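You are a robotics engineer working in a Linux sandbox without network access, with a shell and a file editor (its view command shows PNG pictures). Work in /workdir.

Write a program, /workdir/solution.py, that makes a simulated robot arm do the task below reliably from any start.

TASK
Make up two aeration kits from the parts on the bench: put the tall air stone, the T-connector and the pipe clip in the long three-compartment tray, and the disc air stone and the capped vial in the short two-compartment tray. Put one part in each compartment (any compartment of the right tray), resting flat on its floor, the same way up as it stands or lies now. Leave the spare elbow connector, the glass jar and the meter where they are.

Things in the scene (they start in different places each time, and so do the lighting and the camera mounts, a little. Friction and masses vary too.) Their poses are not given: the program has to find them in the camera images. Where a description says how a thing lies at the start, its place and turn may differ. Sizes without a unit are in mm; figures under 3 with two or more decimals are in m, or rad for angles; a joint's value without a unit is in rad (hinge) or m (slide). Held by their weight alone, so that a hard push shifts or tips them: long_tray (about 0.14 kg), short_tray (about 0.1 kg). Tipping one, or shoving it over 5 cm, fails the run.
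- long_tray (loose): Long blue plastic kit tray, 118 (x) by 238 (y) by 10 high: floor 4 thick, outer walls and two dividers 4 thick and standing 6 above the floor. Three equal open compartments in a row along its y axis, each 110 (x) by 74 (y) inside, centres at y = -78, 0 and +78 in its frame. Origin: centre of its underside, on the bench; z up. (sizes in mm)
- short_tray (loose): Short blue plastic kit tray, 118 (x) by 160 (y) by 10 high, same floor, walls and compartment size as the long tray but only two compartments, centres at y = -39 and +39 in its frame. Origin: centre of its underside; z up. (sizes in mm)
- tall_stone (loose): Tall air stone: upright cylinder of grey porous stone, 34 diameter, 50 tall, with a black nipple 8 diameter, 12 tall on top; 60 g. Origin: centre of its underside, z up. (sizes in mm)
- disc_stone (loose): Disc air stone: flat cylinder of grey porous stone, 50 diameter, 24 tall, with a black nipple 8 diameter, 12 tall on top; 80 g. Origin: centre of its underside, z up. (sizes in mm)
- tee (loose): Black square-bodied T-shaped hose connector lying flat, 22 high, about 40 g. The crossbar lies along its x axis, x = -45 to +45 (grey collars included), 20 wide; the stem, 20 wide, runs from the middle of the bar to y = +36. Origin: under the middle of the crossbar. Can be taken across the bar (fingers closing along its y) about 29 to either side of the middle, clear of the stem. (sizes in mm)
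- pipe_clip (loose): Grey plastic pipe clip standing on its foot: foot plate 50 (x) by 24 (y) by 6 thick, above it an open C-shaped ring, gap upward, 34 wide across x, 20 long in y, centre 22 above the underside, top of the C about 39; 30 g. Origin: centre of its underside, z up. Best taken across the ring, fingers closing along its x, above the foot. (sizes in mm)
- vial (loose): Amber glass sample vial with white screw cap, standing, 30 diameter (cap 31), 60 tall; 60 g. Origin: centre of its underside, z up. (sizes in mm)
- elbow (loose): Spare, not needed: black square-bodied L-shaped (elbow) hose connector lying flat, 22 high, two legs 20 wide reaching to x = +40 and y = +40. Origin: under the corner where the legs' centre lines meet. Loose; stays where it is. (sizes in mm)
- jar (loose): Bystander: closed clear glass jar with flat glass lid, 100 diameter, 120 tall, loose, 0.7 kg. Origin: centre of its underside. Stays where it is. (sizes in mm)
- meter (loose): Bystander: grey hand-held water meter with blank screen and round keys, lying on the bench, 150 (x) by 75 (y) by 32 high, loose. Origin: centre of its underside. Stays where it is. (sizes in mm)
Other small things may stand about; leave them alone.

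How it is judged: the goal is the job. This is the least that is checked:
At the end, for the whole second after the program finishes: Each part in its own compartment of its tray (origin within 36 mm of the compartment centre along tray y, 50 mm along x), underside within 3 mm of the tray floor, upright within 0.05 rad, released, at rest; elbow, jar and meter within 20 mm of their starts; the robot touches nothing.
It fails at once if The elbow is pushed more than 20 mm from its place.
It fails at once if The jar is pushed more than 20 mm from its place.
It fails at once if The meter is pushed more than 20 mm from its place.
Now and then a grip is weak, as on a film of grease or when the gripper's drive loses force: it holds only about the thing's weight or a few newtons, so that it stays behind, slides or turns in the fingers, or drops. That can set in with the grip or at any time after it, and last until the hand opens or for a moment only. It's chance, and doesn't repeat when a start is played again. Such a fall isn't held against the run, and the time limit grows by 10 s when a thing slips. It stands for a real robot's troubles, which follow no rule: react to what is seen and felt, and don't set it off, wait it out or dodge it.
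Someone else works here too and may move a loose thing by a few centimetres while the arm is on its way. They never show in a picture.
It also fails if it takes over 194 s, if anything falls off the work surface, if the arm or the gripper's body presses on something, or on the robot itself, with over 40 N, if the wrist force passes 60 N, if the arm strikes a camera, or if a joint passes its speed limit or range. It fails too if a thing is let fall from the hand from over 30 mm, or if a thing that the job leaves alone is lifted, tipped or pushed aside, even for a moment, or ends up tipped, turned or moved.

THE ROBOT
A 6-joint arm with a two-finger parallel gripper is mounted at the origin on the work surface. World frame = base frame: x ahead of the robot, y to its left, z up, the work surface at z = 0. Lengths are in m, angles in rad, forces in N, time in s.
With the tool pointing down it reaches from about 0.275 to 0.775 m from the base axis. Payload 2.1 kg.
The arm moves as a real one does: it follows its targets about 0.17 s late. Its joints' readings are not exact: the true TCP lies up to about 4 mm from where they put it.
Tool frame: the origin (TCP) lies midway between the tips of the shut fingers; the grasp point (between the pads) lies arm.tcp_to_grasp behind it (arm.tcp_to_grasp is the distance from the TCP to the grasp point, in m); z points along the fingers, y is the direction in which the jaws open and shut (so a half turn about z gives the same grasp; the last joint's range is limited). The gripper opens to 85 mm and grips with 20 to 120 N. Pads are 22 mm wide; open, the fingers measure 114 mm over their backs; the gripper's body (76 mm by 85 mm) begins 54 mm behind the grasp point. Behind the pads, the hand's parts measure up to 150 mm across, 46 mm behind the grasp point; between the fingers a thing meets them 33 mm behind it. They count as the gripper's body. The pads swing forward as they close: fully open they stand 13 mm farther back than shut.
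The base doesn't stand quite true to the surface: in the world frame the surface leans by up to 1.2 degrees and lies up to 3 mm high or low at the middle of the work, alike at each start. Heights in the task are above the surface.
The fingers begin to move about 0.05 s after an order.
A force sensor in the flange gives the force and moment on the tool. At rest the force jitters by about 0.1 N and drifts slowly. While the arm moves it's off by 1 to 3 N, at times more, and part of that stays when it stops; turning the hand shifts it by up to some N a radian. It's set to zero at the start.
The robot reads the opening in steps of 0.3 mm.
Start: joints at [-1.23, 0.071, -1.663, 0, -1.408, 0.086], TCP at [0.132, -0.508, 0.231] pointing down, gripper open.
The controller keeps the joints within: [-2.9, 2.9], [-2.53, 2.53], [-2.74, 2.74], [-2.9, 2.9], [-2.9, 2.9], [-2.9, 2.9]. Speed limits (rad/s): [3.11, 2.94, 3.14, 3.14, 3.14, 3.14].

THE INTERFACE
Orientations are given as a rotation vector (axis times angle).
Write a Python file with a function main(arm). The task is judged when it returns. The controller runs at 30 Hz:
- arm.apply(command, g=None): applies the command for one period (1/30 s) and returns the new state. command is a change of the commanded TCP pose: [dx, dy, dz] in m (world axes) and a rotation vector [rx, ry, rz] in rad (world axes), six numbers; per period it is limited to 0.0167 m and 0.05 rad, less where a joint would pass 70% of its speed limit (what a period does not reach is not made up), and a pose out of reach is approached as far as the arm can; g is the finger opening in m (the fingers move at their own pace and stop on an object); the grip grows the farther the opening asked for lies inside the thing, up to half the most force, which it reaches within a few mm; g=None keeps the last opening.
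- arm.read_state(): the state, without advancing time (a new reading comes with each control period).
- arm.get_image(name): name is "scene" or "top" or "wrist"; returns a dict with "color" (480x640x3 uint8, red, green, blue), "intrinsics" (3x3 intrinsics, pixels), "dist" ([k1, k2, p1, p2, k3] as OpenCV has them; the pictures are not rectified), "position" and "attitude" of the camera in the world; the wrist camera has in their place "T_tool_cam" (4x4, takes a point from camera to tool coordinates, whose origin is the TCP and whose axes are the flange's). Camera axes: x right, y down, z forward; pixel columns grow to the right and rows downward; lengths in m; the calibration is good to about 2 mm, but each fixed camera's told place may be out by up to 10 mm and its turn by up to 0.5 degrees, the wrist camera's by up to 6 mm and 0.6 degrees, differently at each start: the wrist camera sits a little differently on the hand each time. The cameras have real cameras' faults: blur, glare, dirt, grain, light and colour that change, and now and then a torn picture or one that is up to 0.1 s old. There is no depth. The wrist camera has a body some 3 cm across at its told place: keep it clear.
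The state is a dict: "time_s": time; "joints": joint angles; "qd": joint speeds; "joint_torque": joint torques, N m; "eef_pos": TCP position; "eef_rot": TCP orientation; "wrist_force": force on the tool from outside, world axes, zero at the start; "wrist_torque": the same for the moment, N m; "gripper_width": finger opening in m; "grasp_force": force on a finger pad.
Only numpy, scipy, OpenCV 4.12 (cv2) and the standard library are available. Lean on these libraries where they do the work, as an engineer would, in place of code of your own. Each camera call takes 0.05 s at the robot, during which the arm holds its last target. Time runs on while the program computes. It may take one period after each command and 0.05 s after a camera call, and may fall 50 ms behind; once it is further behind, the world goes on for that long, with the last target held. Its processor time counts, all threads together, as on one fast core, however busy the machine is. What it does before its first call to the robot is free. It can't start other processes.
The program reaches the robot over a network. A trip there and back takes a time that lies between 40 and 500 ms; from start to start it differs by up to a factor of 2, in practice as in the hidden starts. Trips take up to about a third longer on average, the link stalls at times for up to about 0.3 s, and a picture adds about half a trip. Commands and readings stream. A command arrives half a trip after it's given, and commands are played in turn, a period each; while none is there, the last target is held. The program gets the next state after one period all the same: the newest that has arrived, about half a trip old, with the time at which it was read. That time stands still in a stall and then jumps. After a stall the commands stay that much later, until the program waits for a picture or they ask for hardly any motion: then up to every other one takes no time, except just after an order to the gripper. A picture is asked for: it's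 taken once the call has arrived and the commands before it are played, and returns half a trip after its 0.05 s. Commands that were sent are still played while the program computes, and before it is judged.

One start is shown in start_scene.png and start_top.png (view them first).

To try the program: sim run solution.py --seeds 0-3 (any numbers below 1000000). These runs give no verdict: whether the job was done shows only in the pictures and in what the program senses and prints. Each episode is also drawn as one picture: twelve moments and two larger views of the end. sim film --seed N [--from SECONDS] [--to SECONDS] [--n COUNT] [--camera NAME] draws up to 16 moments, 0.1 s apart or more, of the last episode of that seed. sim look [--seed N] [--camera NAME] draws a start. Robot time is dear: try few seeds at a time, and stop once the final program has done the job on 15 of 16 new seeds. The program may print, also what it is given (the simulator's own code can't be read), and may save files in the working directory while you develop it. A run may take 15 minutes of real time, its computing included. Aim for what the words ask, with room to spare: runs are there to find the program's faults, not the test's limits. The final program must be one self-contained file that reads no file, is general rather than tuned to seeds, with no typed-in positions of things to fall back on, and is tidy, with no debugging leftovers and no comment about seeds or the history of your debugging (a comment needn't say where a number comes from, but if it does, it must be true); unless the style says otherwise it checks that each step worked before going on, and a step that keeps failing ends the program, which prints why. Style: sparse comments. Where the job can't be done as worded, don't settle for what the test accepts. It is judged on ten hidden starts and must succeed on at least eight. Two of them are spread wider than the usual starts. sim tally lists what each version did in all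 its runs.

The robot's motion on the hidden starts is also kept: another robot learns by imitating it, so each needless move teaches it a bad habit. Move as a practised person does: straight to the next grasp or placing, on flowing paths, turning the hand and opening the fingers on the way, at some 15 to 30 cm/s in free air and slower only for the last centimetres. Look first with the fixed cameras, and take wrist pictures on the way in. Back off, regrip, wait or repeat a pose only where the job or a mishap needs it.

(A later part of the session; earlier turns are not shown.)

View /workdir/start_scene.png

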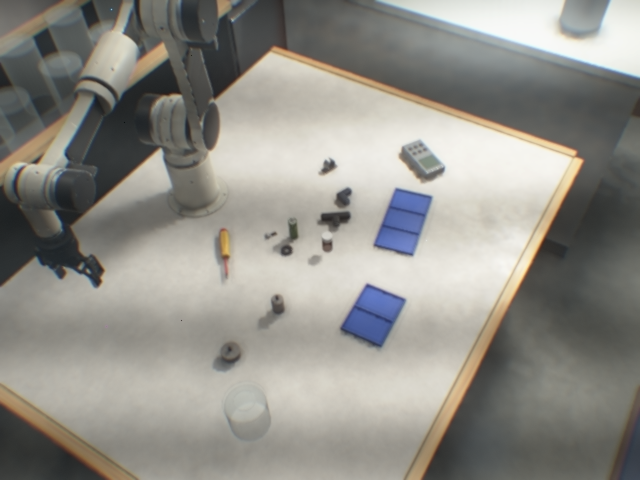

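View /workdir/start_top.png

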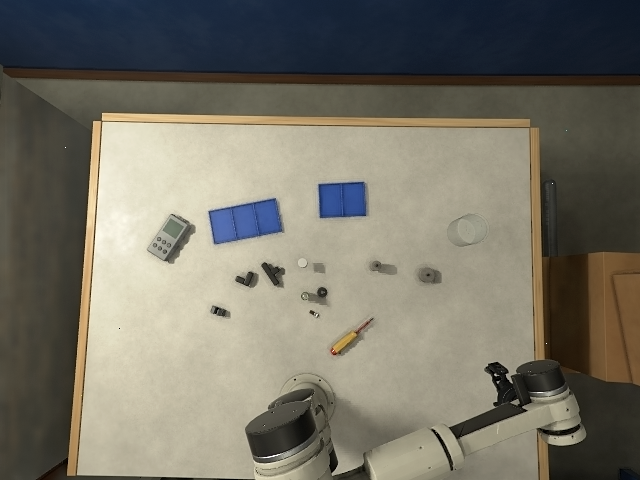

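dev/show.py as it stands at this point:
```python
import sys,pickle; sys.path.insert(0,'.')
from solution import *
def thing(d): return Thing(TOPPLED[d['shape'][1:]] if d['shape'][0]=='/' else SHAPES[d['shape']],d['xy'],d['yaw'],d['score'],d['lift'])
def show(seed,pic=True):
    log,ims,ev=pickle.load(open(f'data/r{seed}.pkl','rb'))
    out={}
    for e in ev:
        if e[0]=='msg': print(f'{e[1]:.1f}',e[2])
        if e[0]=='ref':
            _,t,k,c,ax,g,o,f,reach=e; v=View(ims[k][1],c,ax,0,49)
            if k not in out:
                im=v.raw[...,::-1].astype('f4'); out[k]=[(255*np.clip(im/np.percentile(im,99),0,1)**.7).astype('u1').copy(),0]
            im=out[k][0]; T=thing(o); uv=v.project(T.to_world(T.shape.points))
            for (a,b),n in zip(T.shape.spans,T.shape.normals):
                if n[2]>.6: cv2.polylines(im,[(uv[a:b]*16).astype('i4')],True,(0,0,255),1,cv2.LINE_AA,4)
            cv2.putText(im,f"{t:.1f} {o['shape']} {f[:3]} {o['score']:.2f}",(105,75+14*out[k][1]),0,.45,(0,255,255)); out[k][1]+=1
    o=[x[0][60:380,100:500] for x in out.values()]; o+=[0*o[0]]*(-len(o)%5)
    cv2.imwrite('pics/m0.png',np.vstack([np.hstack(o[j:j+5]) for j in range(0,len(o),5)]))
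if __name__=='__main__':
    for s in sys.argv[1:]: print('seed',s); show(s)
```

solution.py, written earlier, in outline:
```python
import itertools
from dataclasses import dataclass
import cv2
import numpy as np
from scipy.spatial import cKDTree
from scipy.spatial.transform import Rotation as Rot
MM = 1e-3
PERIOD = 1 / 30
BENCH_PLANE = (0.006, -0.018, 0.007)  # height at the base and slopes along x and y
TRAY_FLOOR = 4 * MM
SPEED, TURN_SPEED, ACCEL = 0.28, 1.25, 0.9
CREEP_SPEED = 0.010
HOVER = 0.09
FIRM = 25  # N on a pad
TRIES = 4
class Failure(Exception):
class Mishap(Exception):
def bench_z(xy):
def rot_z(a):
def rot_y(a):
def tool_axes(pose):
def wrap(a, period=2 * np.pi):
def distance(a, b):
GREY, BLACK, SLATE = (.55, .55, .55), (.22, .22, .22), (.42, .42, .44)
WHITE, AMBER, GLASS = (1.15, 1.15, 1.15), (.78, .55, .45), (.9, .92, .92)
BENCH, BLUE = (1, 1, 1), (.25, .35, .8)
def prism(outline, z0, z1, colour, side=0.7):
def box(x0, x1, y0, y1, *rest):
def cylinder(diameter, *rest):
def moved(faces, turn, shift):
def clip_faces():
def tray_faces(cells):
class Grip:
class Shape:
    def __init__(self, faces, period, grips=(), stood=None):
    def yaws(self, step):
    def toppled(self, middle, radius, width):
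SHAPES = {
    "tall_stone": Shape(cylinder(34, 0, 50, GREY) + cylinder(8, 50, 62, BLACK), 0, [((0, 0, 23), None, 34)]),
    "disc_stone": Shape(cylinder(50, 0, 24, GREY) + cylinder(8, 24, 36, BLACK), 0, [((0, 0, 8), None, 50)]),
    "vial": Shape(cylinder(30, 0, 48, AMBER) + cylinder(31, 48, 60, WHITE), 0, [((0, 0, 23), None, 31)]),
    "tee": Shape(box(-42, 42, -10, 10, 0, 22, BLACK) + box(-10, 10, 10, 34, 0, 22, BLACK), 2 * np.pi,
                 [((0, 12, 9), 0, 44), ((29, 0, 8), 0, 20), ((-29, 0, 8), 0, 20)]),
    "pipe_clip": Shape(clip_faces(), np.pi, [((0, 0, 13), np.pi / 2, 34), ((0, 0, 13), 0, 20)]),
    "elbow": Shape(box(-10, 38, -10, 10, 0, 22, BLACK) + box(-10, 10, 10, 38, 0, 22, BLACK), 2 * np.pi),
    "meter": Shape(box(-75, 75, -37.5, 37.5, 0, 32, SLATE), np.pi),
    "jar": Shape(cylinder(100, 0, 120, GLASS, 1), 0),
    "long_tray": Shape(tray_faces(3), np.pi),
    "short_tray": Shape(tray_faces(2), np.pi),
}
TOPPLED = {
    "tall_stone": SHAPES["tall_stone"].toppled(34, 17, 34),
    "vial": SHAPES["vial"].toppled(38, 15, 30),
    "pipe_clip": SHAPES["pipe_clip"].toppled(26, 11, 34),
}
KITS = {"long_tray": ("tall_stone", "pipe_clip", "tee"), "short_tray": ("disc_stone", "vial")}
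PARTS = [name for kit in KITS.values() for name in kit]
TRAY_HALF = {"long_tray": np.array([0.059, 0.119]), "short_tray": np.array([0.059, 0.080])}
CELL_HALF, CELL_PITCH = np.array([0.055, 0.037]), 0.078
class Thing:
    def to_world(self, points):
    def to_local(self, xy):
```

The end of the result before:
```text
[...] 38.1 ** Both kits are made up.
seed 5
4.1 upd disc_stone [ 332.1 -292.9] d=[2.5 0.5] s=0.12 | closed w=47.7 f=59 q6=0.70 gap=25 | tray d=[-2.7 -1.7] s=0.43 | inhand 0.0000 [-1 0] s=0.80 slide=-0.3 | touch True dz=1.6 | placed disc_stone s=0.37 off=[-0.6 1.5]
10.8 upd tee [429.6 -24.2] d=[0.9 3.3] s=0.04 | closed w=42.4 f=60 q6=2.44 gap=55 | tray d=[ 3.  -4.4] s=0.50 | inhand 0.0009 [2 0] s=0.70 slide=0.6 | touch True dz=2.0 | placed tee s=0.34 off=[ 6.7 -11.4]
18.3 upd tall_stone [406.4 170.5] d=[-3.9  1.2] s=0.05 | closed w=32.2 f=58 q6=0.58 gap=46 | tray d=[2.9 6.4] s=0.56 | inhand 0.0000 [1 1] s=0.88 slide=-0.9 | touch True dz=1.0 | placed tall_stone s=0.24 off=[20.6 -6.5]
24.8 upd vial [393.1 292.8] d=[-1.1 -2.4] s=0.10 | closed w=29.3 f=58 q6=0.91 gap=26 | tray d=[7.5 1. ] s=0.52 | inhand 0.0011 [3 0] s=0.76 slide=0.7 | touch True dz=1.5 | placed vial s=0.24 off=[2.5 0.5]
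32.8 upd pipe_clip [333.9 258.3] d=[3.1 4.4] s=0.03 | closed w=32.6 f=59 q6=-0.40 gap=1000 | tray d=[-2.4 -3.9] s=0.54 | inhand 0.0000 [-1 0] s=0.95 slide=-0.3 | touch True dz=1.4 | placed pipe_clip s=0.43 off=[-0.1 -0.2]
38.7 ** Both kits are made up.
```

```bash
cd /workdir; for s in 2 3 4 5; do python dev/show.py $s >/dev/null; cp pics/m0.png pics/w$s.png; done; python -c "
import cv2,numpy as np
cv2.imwrite('pics/m0.png',np.vstack([cv2.imread(f'pics/w{s}.png') for s in (2,3)]));cv2.imwrite('pics/m1.png',np.vstack([cv2.imread(f'pics/w{s}.png') for s in (4,5)]))"
```

View /workdir/pics/m0.png

View /workdir/pics/m1.png

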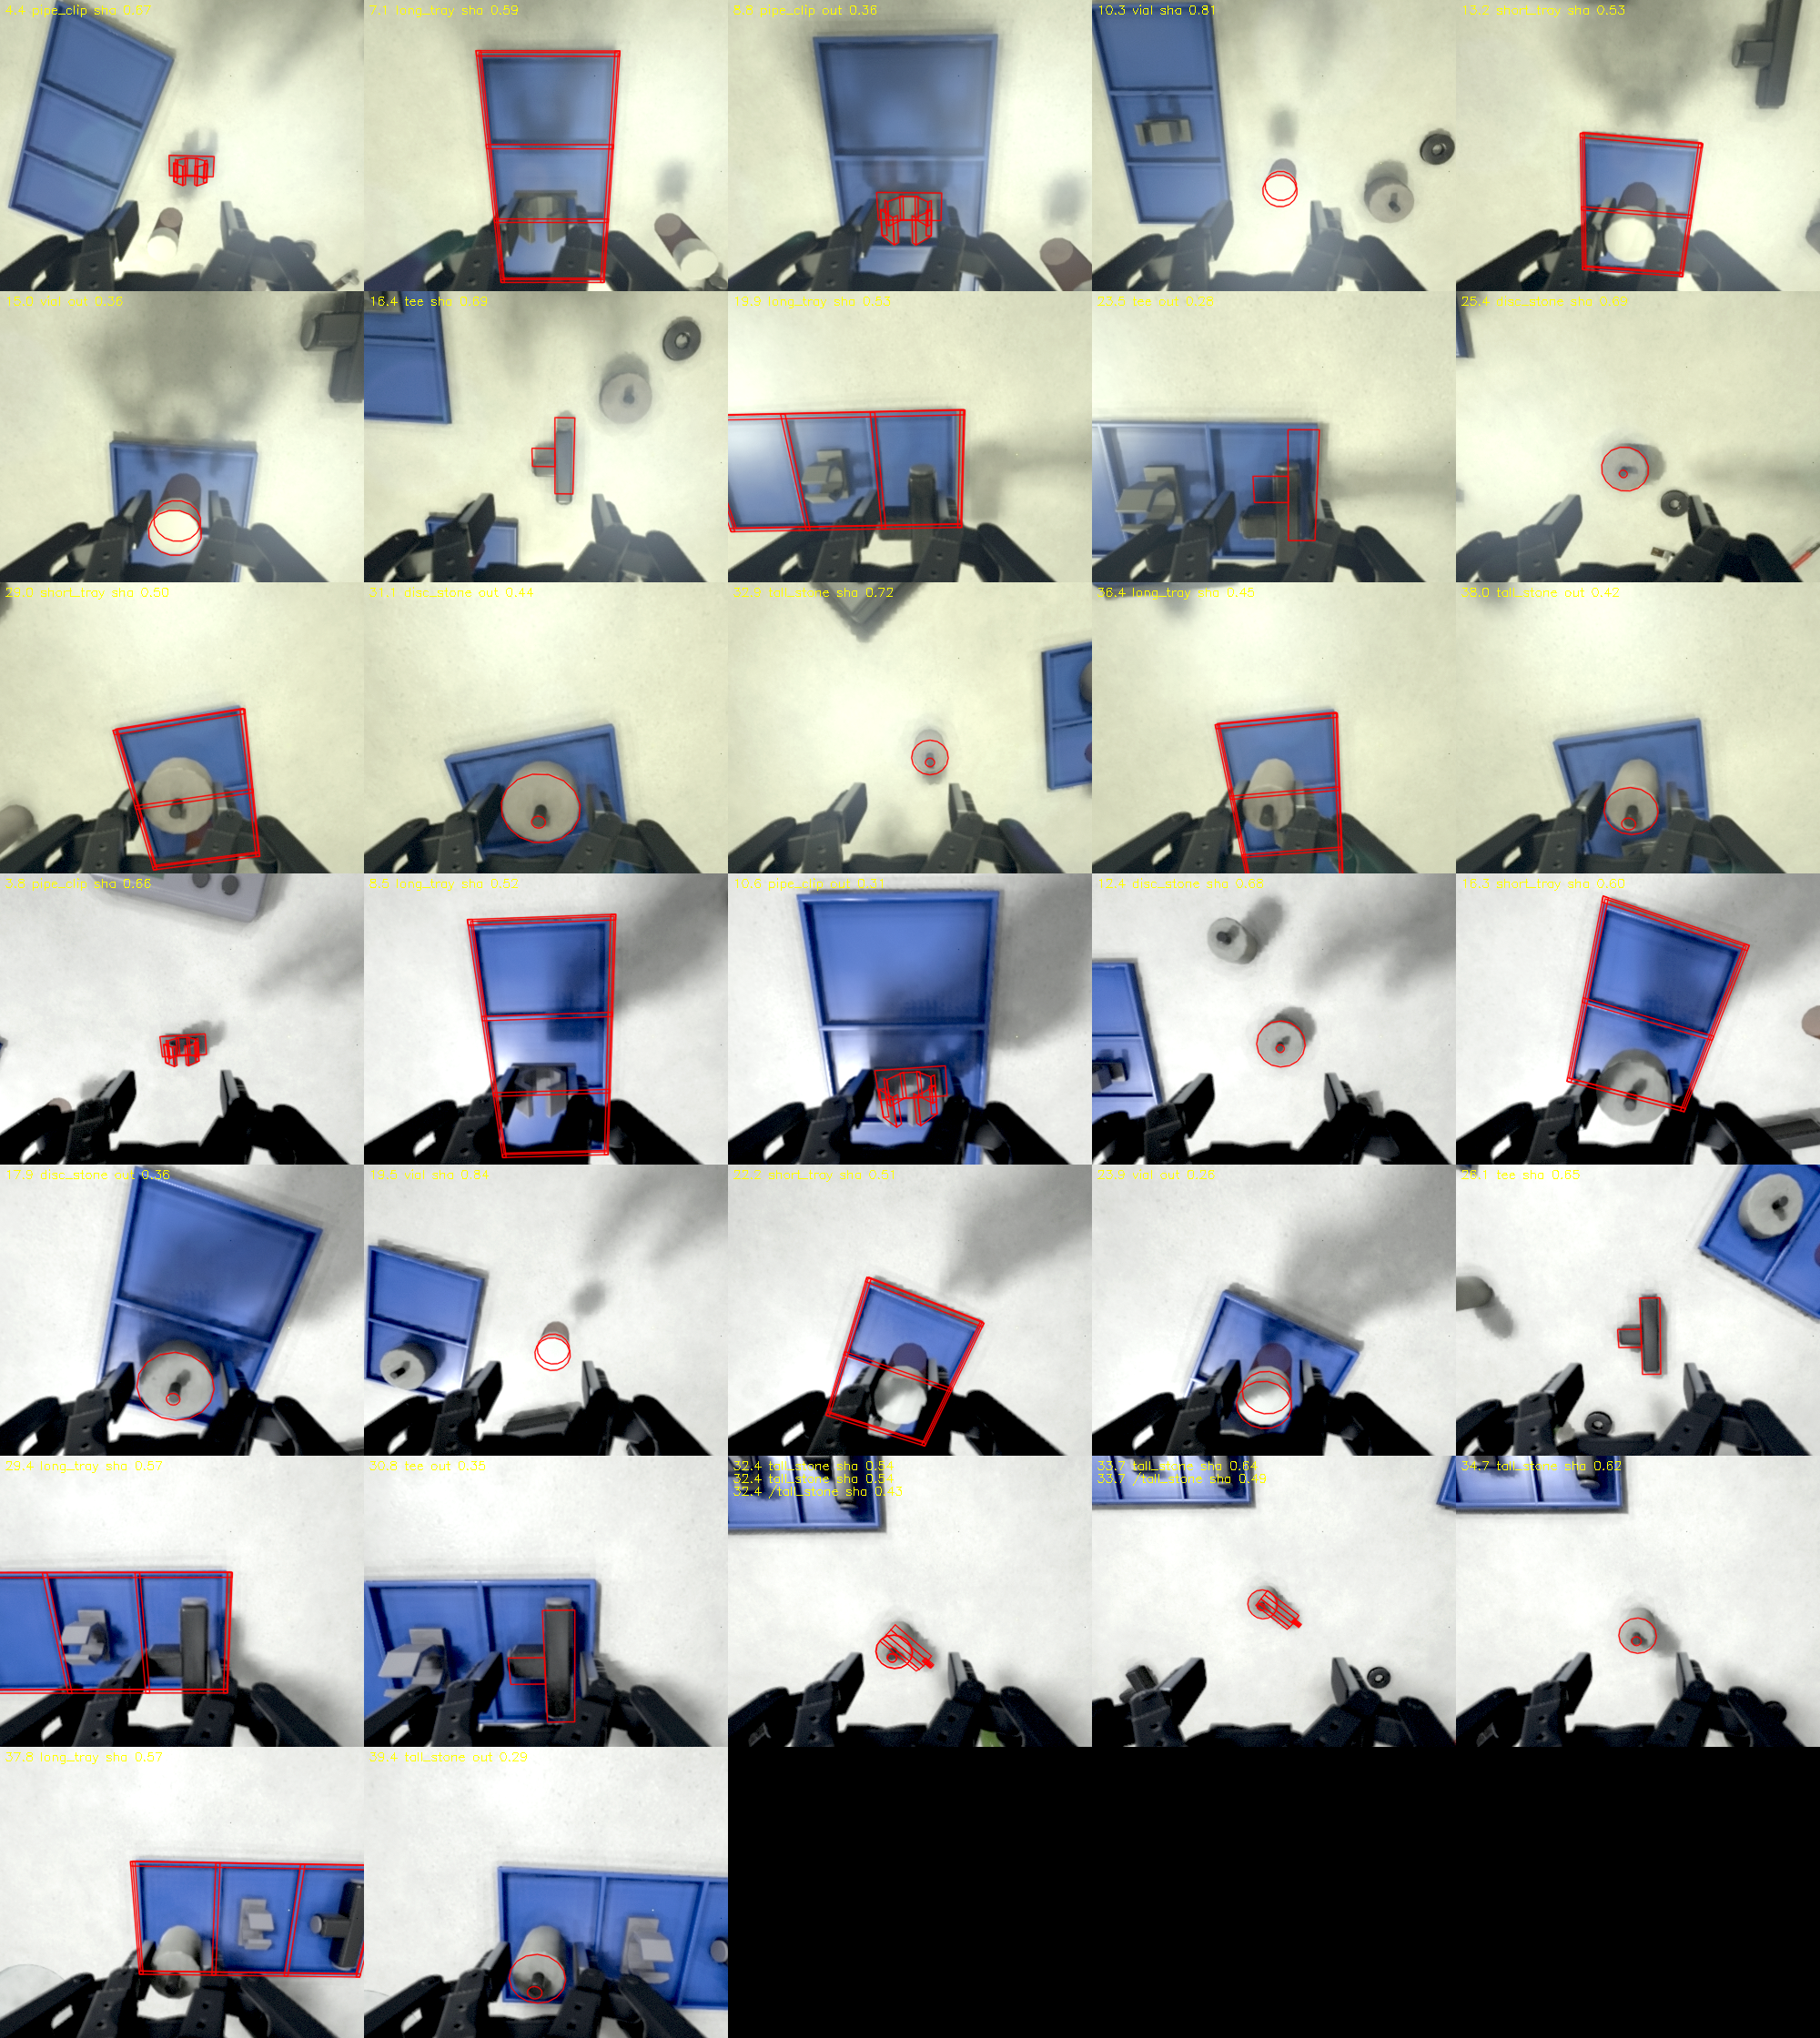

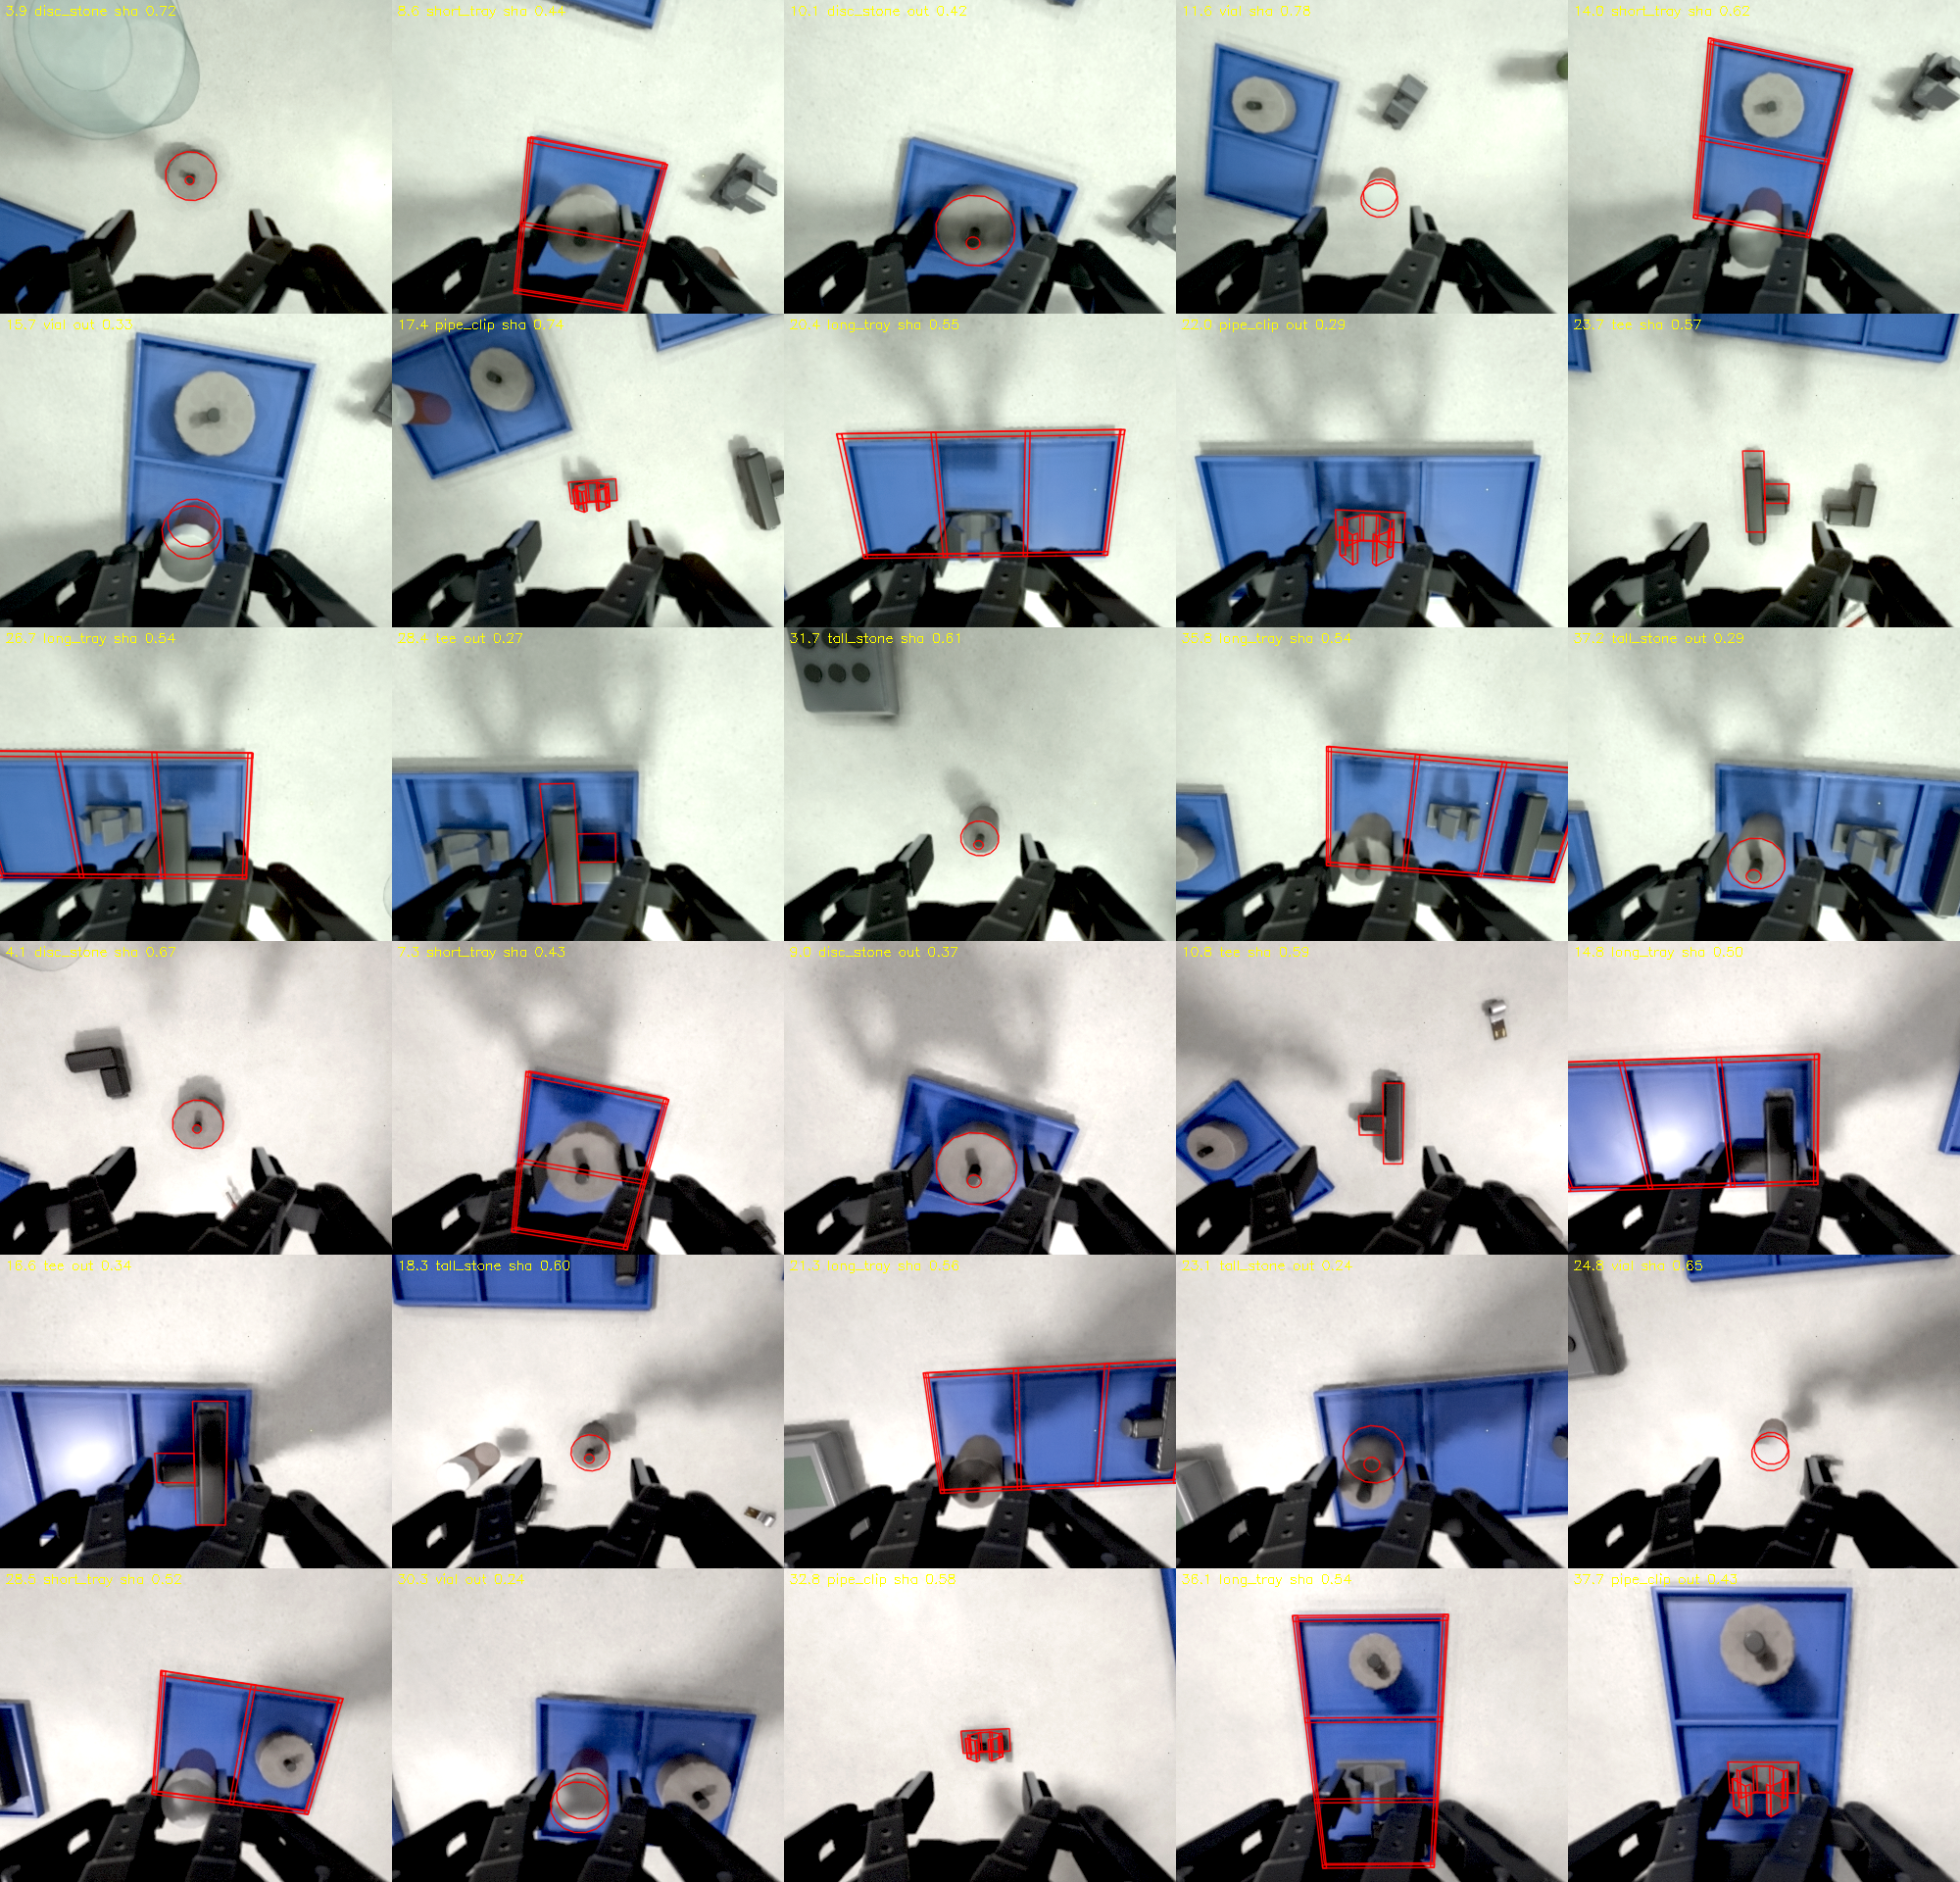

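```bash
cd /workdir; cat > dev/t7.py <<'E'
import sys,pickle,time; sys.path.insert(0,'.'); sys.path.insert(0,'dev')
import solution as S
from solution import *
from show import thing
from multiprocessing import Pool
np.set_printoptions(precision=2,suppress=True,linewidth=200)
def cases(seeds,feat):
  out=[]
  for sd in seeds:
    log,ims,ev=pickle.load(open(f'data/r{sd}.pkl','rb')); V={e[1]:e for e in ev if e[0]=='view'}; seen=set()
    for e in ev:
        if e[0]=='ref' and e[6]['shape'] in PARTS and e[7]==feat and e[2] not in seen:
            seen.add(e[2]); _,k,m,st=V[e[2]]
            out.append((sd,e[1],wrist_view(ims[k][1],m,st['eef_pos'],Rot.from_rotvec(st['eef_rot']).as_matrix(),st['gripper_width']),e[6]['shape'],thing(e[6] if feat=='shading' else e[5])))
  return out
Q=dict(eps=.01,sg=2,s0=.6,sign=0,cap=1.5)
def edges(image):
    gx,gy=slopes(image); mean=np.full((1,3),1/3)
    a,b=cv2.transform(gx*gx-gy*gy,mean),cv2.transform(2*gx*gy,mean)
    m=np.hypot(a,b); loc=cv2.GaussianBlur(m,(0,0),Q['sg'])
    gain=1/np.sqrt((m+Q['eps']**2)*(loc+Q['eps']**2))
    if Q['sign']:
        sx,sy=cv2.transform(gx,mean),cv2.transform(gy,mean); g=Q['sign']/np.sqrt(loc+Q['eps']**2)
        return cv2.merge([a*gain,b*gain,sx*g,sy*g])
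    return cv2.merge([a*gain,b*gain])
def score_maps(view, guess, yaws, reach, res, features):
    shape, z = guess.shape, bench_z(guess.xy) + guess.lift
    eye = view.centre - [*guess.xy, z]
    lean = (np.hypot(*eye[:2]) + shape.radius) / (eye[2] - shape.height)
    half = int((shape.radius + min(lean, 2.5) * shape.height / 2) / res) + 4
    uv = view.project(grid(guess.xy, z + shape.height / 2, half + np.rint(np.full(2, reach) / res).astype(int), res))
    image, valid = (cv2.remap(a, uv, None, cv2.INTER_LINEAR, borderMode=cv2.BORDER_REPLICATE) for a in (view.image, view.valid))
    seen = edges(cv2.GaussianBlur(image, (0, 0), Q['s0'])) * valid[..., None]
    maps=[]
    for yaw in yaws:
        drawn, cover = draw(shape, eye, yaw, half, res, BLUE if guess.lift else BENCH)
        model = edges(cv2.GaussianBlur(drawn, (0, 0), .7))
        w=(model*model).sum(2)
        maps.append(cv2.matchTemplate(seen, model, cv2.TM_CCORR)/np.maximum(cv2.matchTemplate(valid,w,cv2.TM_CCORR),.6*w.sum()))
    return np.array(maps)
C=cases([2,3,4,5],'shading'); C2=cases([2,3,4,5],'outlines'); base=dict(Q); old=S.score_maps
def loc(v,t,yaws,reach,n=3):
    return by_score(refine([v],r,4*MM,1.1*MM,.07) for r in search([v],t,yaws,reach,2*MM,n))
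def ev(ch):
    Q.update(base);Q.update(ch); S.score_maps=old if ch.get('old') else score_maps; rows=[];ims=[];r2=[]
    for sd,t,v,n,T in C:
        r=loc(v,T,T.yaw+.2*np.arange(-1,2) if T.shape.period else [0.],.045); b=r[0]
        f=max([x.score for x in r if distance(x.xy,b.xy)>.005]+[0])
        riv=max((loc(v,Thing(sh,T.xy),sh.yaws(.26),.03,1)[0].score,m) for m,sh in [(m,SHAPES[m]) for m in PARTS+['elbow'] if m!=n]+[('/'+m,TOPPLED[m]) for m in TOPPLED if m==n])
        rows.append((n,b.score,f,riv[0],riv[1],distance(b.xy,T.xy)*1e3)); ims.append(ov(v,b))
    for sd,t,v,n,T in C2:
        b=refine([v],T,.02,1.1*MM,.1); r2.append((b.score,distance(b.xy,T.xy)*1e3)); ims.append(ov(v,b))
    return ch,rows,ims,np.array(r2)
def ov(v,b):
    uv=v.project(b.to_world(b.shape.points)); c=np.clip(uv.mean(0).astype(int)-65,0,[510,350])
    im=v.raw[c[1]:c[1]+130,c[0]:c[0]+130,::-1].astype('f4'); im=cv2.resize((255*np.clip(im/np.percentile(im,99),0,1)**.7).astype('u1'),None,fx=2,fy=2)
    for (i,j),nn in zip(b.shape.spans,b.shape.normals):
        if nn[2]>.6: cv2.polylines(im,[(((uv[i:j]-c)*2+.5)*16).astype('i4')],True,(0,0,255),1,cv2.LINE_AA,4)
    cv2.putText(im,f'{b.score:.2f}',(3,14),0,.5,(0,255,255)); return im
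if __name__=='__main__':
  for k,(ch,rows,ims,r2) in enumerate(Pool(4).imap(ev,eval(sys.argv[1]))):
    a=np.array([(r[1],r[2]/r[1],r[3]/r[1]) for r in rows])
    print(ch,'true min/med',a[:,0].min().round(2),np.median(a[:,0]).round(2),'false',np.sort(a[:,1])[-3:],'rival',np.sort(a[:,2])[-4:],[(r[0][:4],r[4][:5]) for r in sorted(rows,key=lambda r:r[3]/r[1])[-2:]],'moved',[(r[0][:4],round(r[5])) for r in rows if r[5]>2],'| placed',r2[:,0].min().round(2),np.median(r2[:,0]).round(2),np.sort(r2[:,1])[-5:])
    if k==0: ims+=[0*ims[0]]*(-len(ims)%7); cv2.imwrite('pics/m0.png',np.vstack([np.hstack(ims[j:j+7]) for j in range(0,len(ims),7)]))
E
OMP_NUM_THREADS=1 python dev/t7.py "[{},{'old':1},{'eps':.02},{'eps':.005},{'sg':1.3},{'sg':3.5},{'sign':.5},{'sign':1},{'sign':.5,'eps':.02},{'s0':.3},{'s0':.9}]"
```

View /workdir/pics/m0.png

```text
{} true min/med 0.55 0.64 false [0.44 0.46 0.53] rival [0.93 0.93 0.98 1.04] [('tall', 'vial'), ('tall', 'vial')] moved [('tee', 12)] | placed 0.19 0.33 [17.53 17.55 19.8  19.95 21.49]
{'old': 1} true min/med 0.54 0.66 false [0.56 0.63 0.64] rival [0.91 0.95 1.04 1.07] [('tall', 'vial'), ('tee', 'elbow')] moved [] | placed 0.16 0.3 [17.03 17.9  19.35 19.97 21.62]
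{'eps': 0.02} true min/med 0.52 0.6 false [0.44 0.47 0.56] rival [0.89 0.91 0.99 1.08] [('tall', 'vial'), ('tall', 'vial')] moved [('tee', 12)] | placed 0.18 0.28 [17.12 17.67 19.8  19.96 21.43]
{'eps': 0.005} true min/med 0.55 0.65 false [0.44 0.46 0.53] rival [0.93 0.94 0.97 1.03] [('tall', 'vial'), ('tall', 'vial')] moved [('tee', 12), ('tall', 2)] | placed 0.21 0.35 [14.44 17.09 17.66 17.67 19.33]
{'sg': 1.3} true min/med 0.57 0.67 false [0.44 0.45 0.49] rival [0.9  0.93 0.94 1.  ] [('vial', 'tall_'), ('tall', 'vial')] moved [('tee', 12), ('tall', 2), ('tee', 3)] | placed 0.22 0.37 [17.63 17.69 19.8  19.94 21.49]
{'sg': 3.5} true min/med 0.52 0.61 false [0.46 0.46 0.58] rival [0.92 0.97 1.04 1.07] [('tall', 'vial'), ('tall', 'vial')] moved [('tee', 12)] | placed 0.19 0.28 [ 6.88 16.89 19.43 19.8  21.46]
{'sign': 0.5} true min/med 0.55 0.65 false [0.4  0.41 0.47] rival [0.86 0.87 0.89 0.93] [('pipe', 'elbow'), ('tall', 'vial')] moved [('tee', 12)] | placed 0.2 0.33 [ 7.03 11.72 14.72 17.53 19.93]
{'sign': 1} true min/med 0.52 0.66 false [0.43 0.48 0.5 ] rival [0.85 0.93 0.99 1.05] [('pipe', 'elbow'), ('pipe', 'elbow')] moved [('tee', 9)] | placed 0.15 0.33 [14.72 15.95 18.78 19.17 28.  ]
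{'sign': 0.5, 'eps': 0.02} true min/med 0.52 0.62 false [0.35 0.36 0.47] rival [0.84 0.86 0.87 0.91] [('pipe', 'elbow'), ('tall', 'vial')] moved [('tee', 12)] | placed 0.16 0.3 [ 7.07 11.44 15.15 17.45 19.94]
{'s0': 0.3} true min/med 0.51 0.62 false [0.46 0.46 0.56] rival [0.95 0.96 1.   1.05] [('tall', 'vial'), ('tall', 'vial')] moved [('tee', 12)] | placed 0.2 0.34 [16.86 17.54 17.68 19.95 21.5 ]
{'s0': 0.9} true min/med 0.57 0.65 false [0.43 0.47 0.51] rival [0.9  0.91 0.95 1.03] [('tall', 'vial'), ('tall', 'vial')] moved [('tee', 12), ('tall', 2)] | placed 0.18 0.32 [17.34 17.59 18.96 19.8  21.5 ]
```

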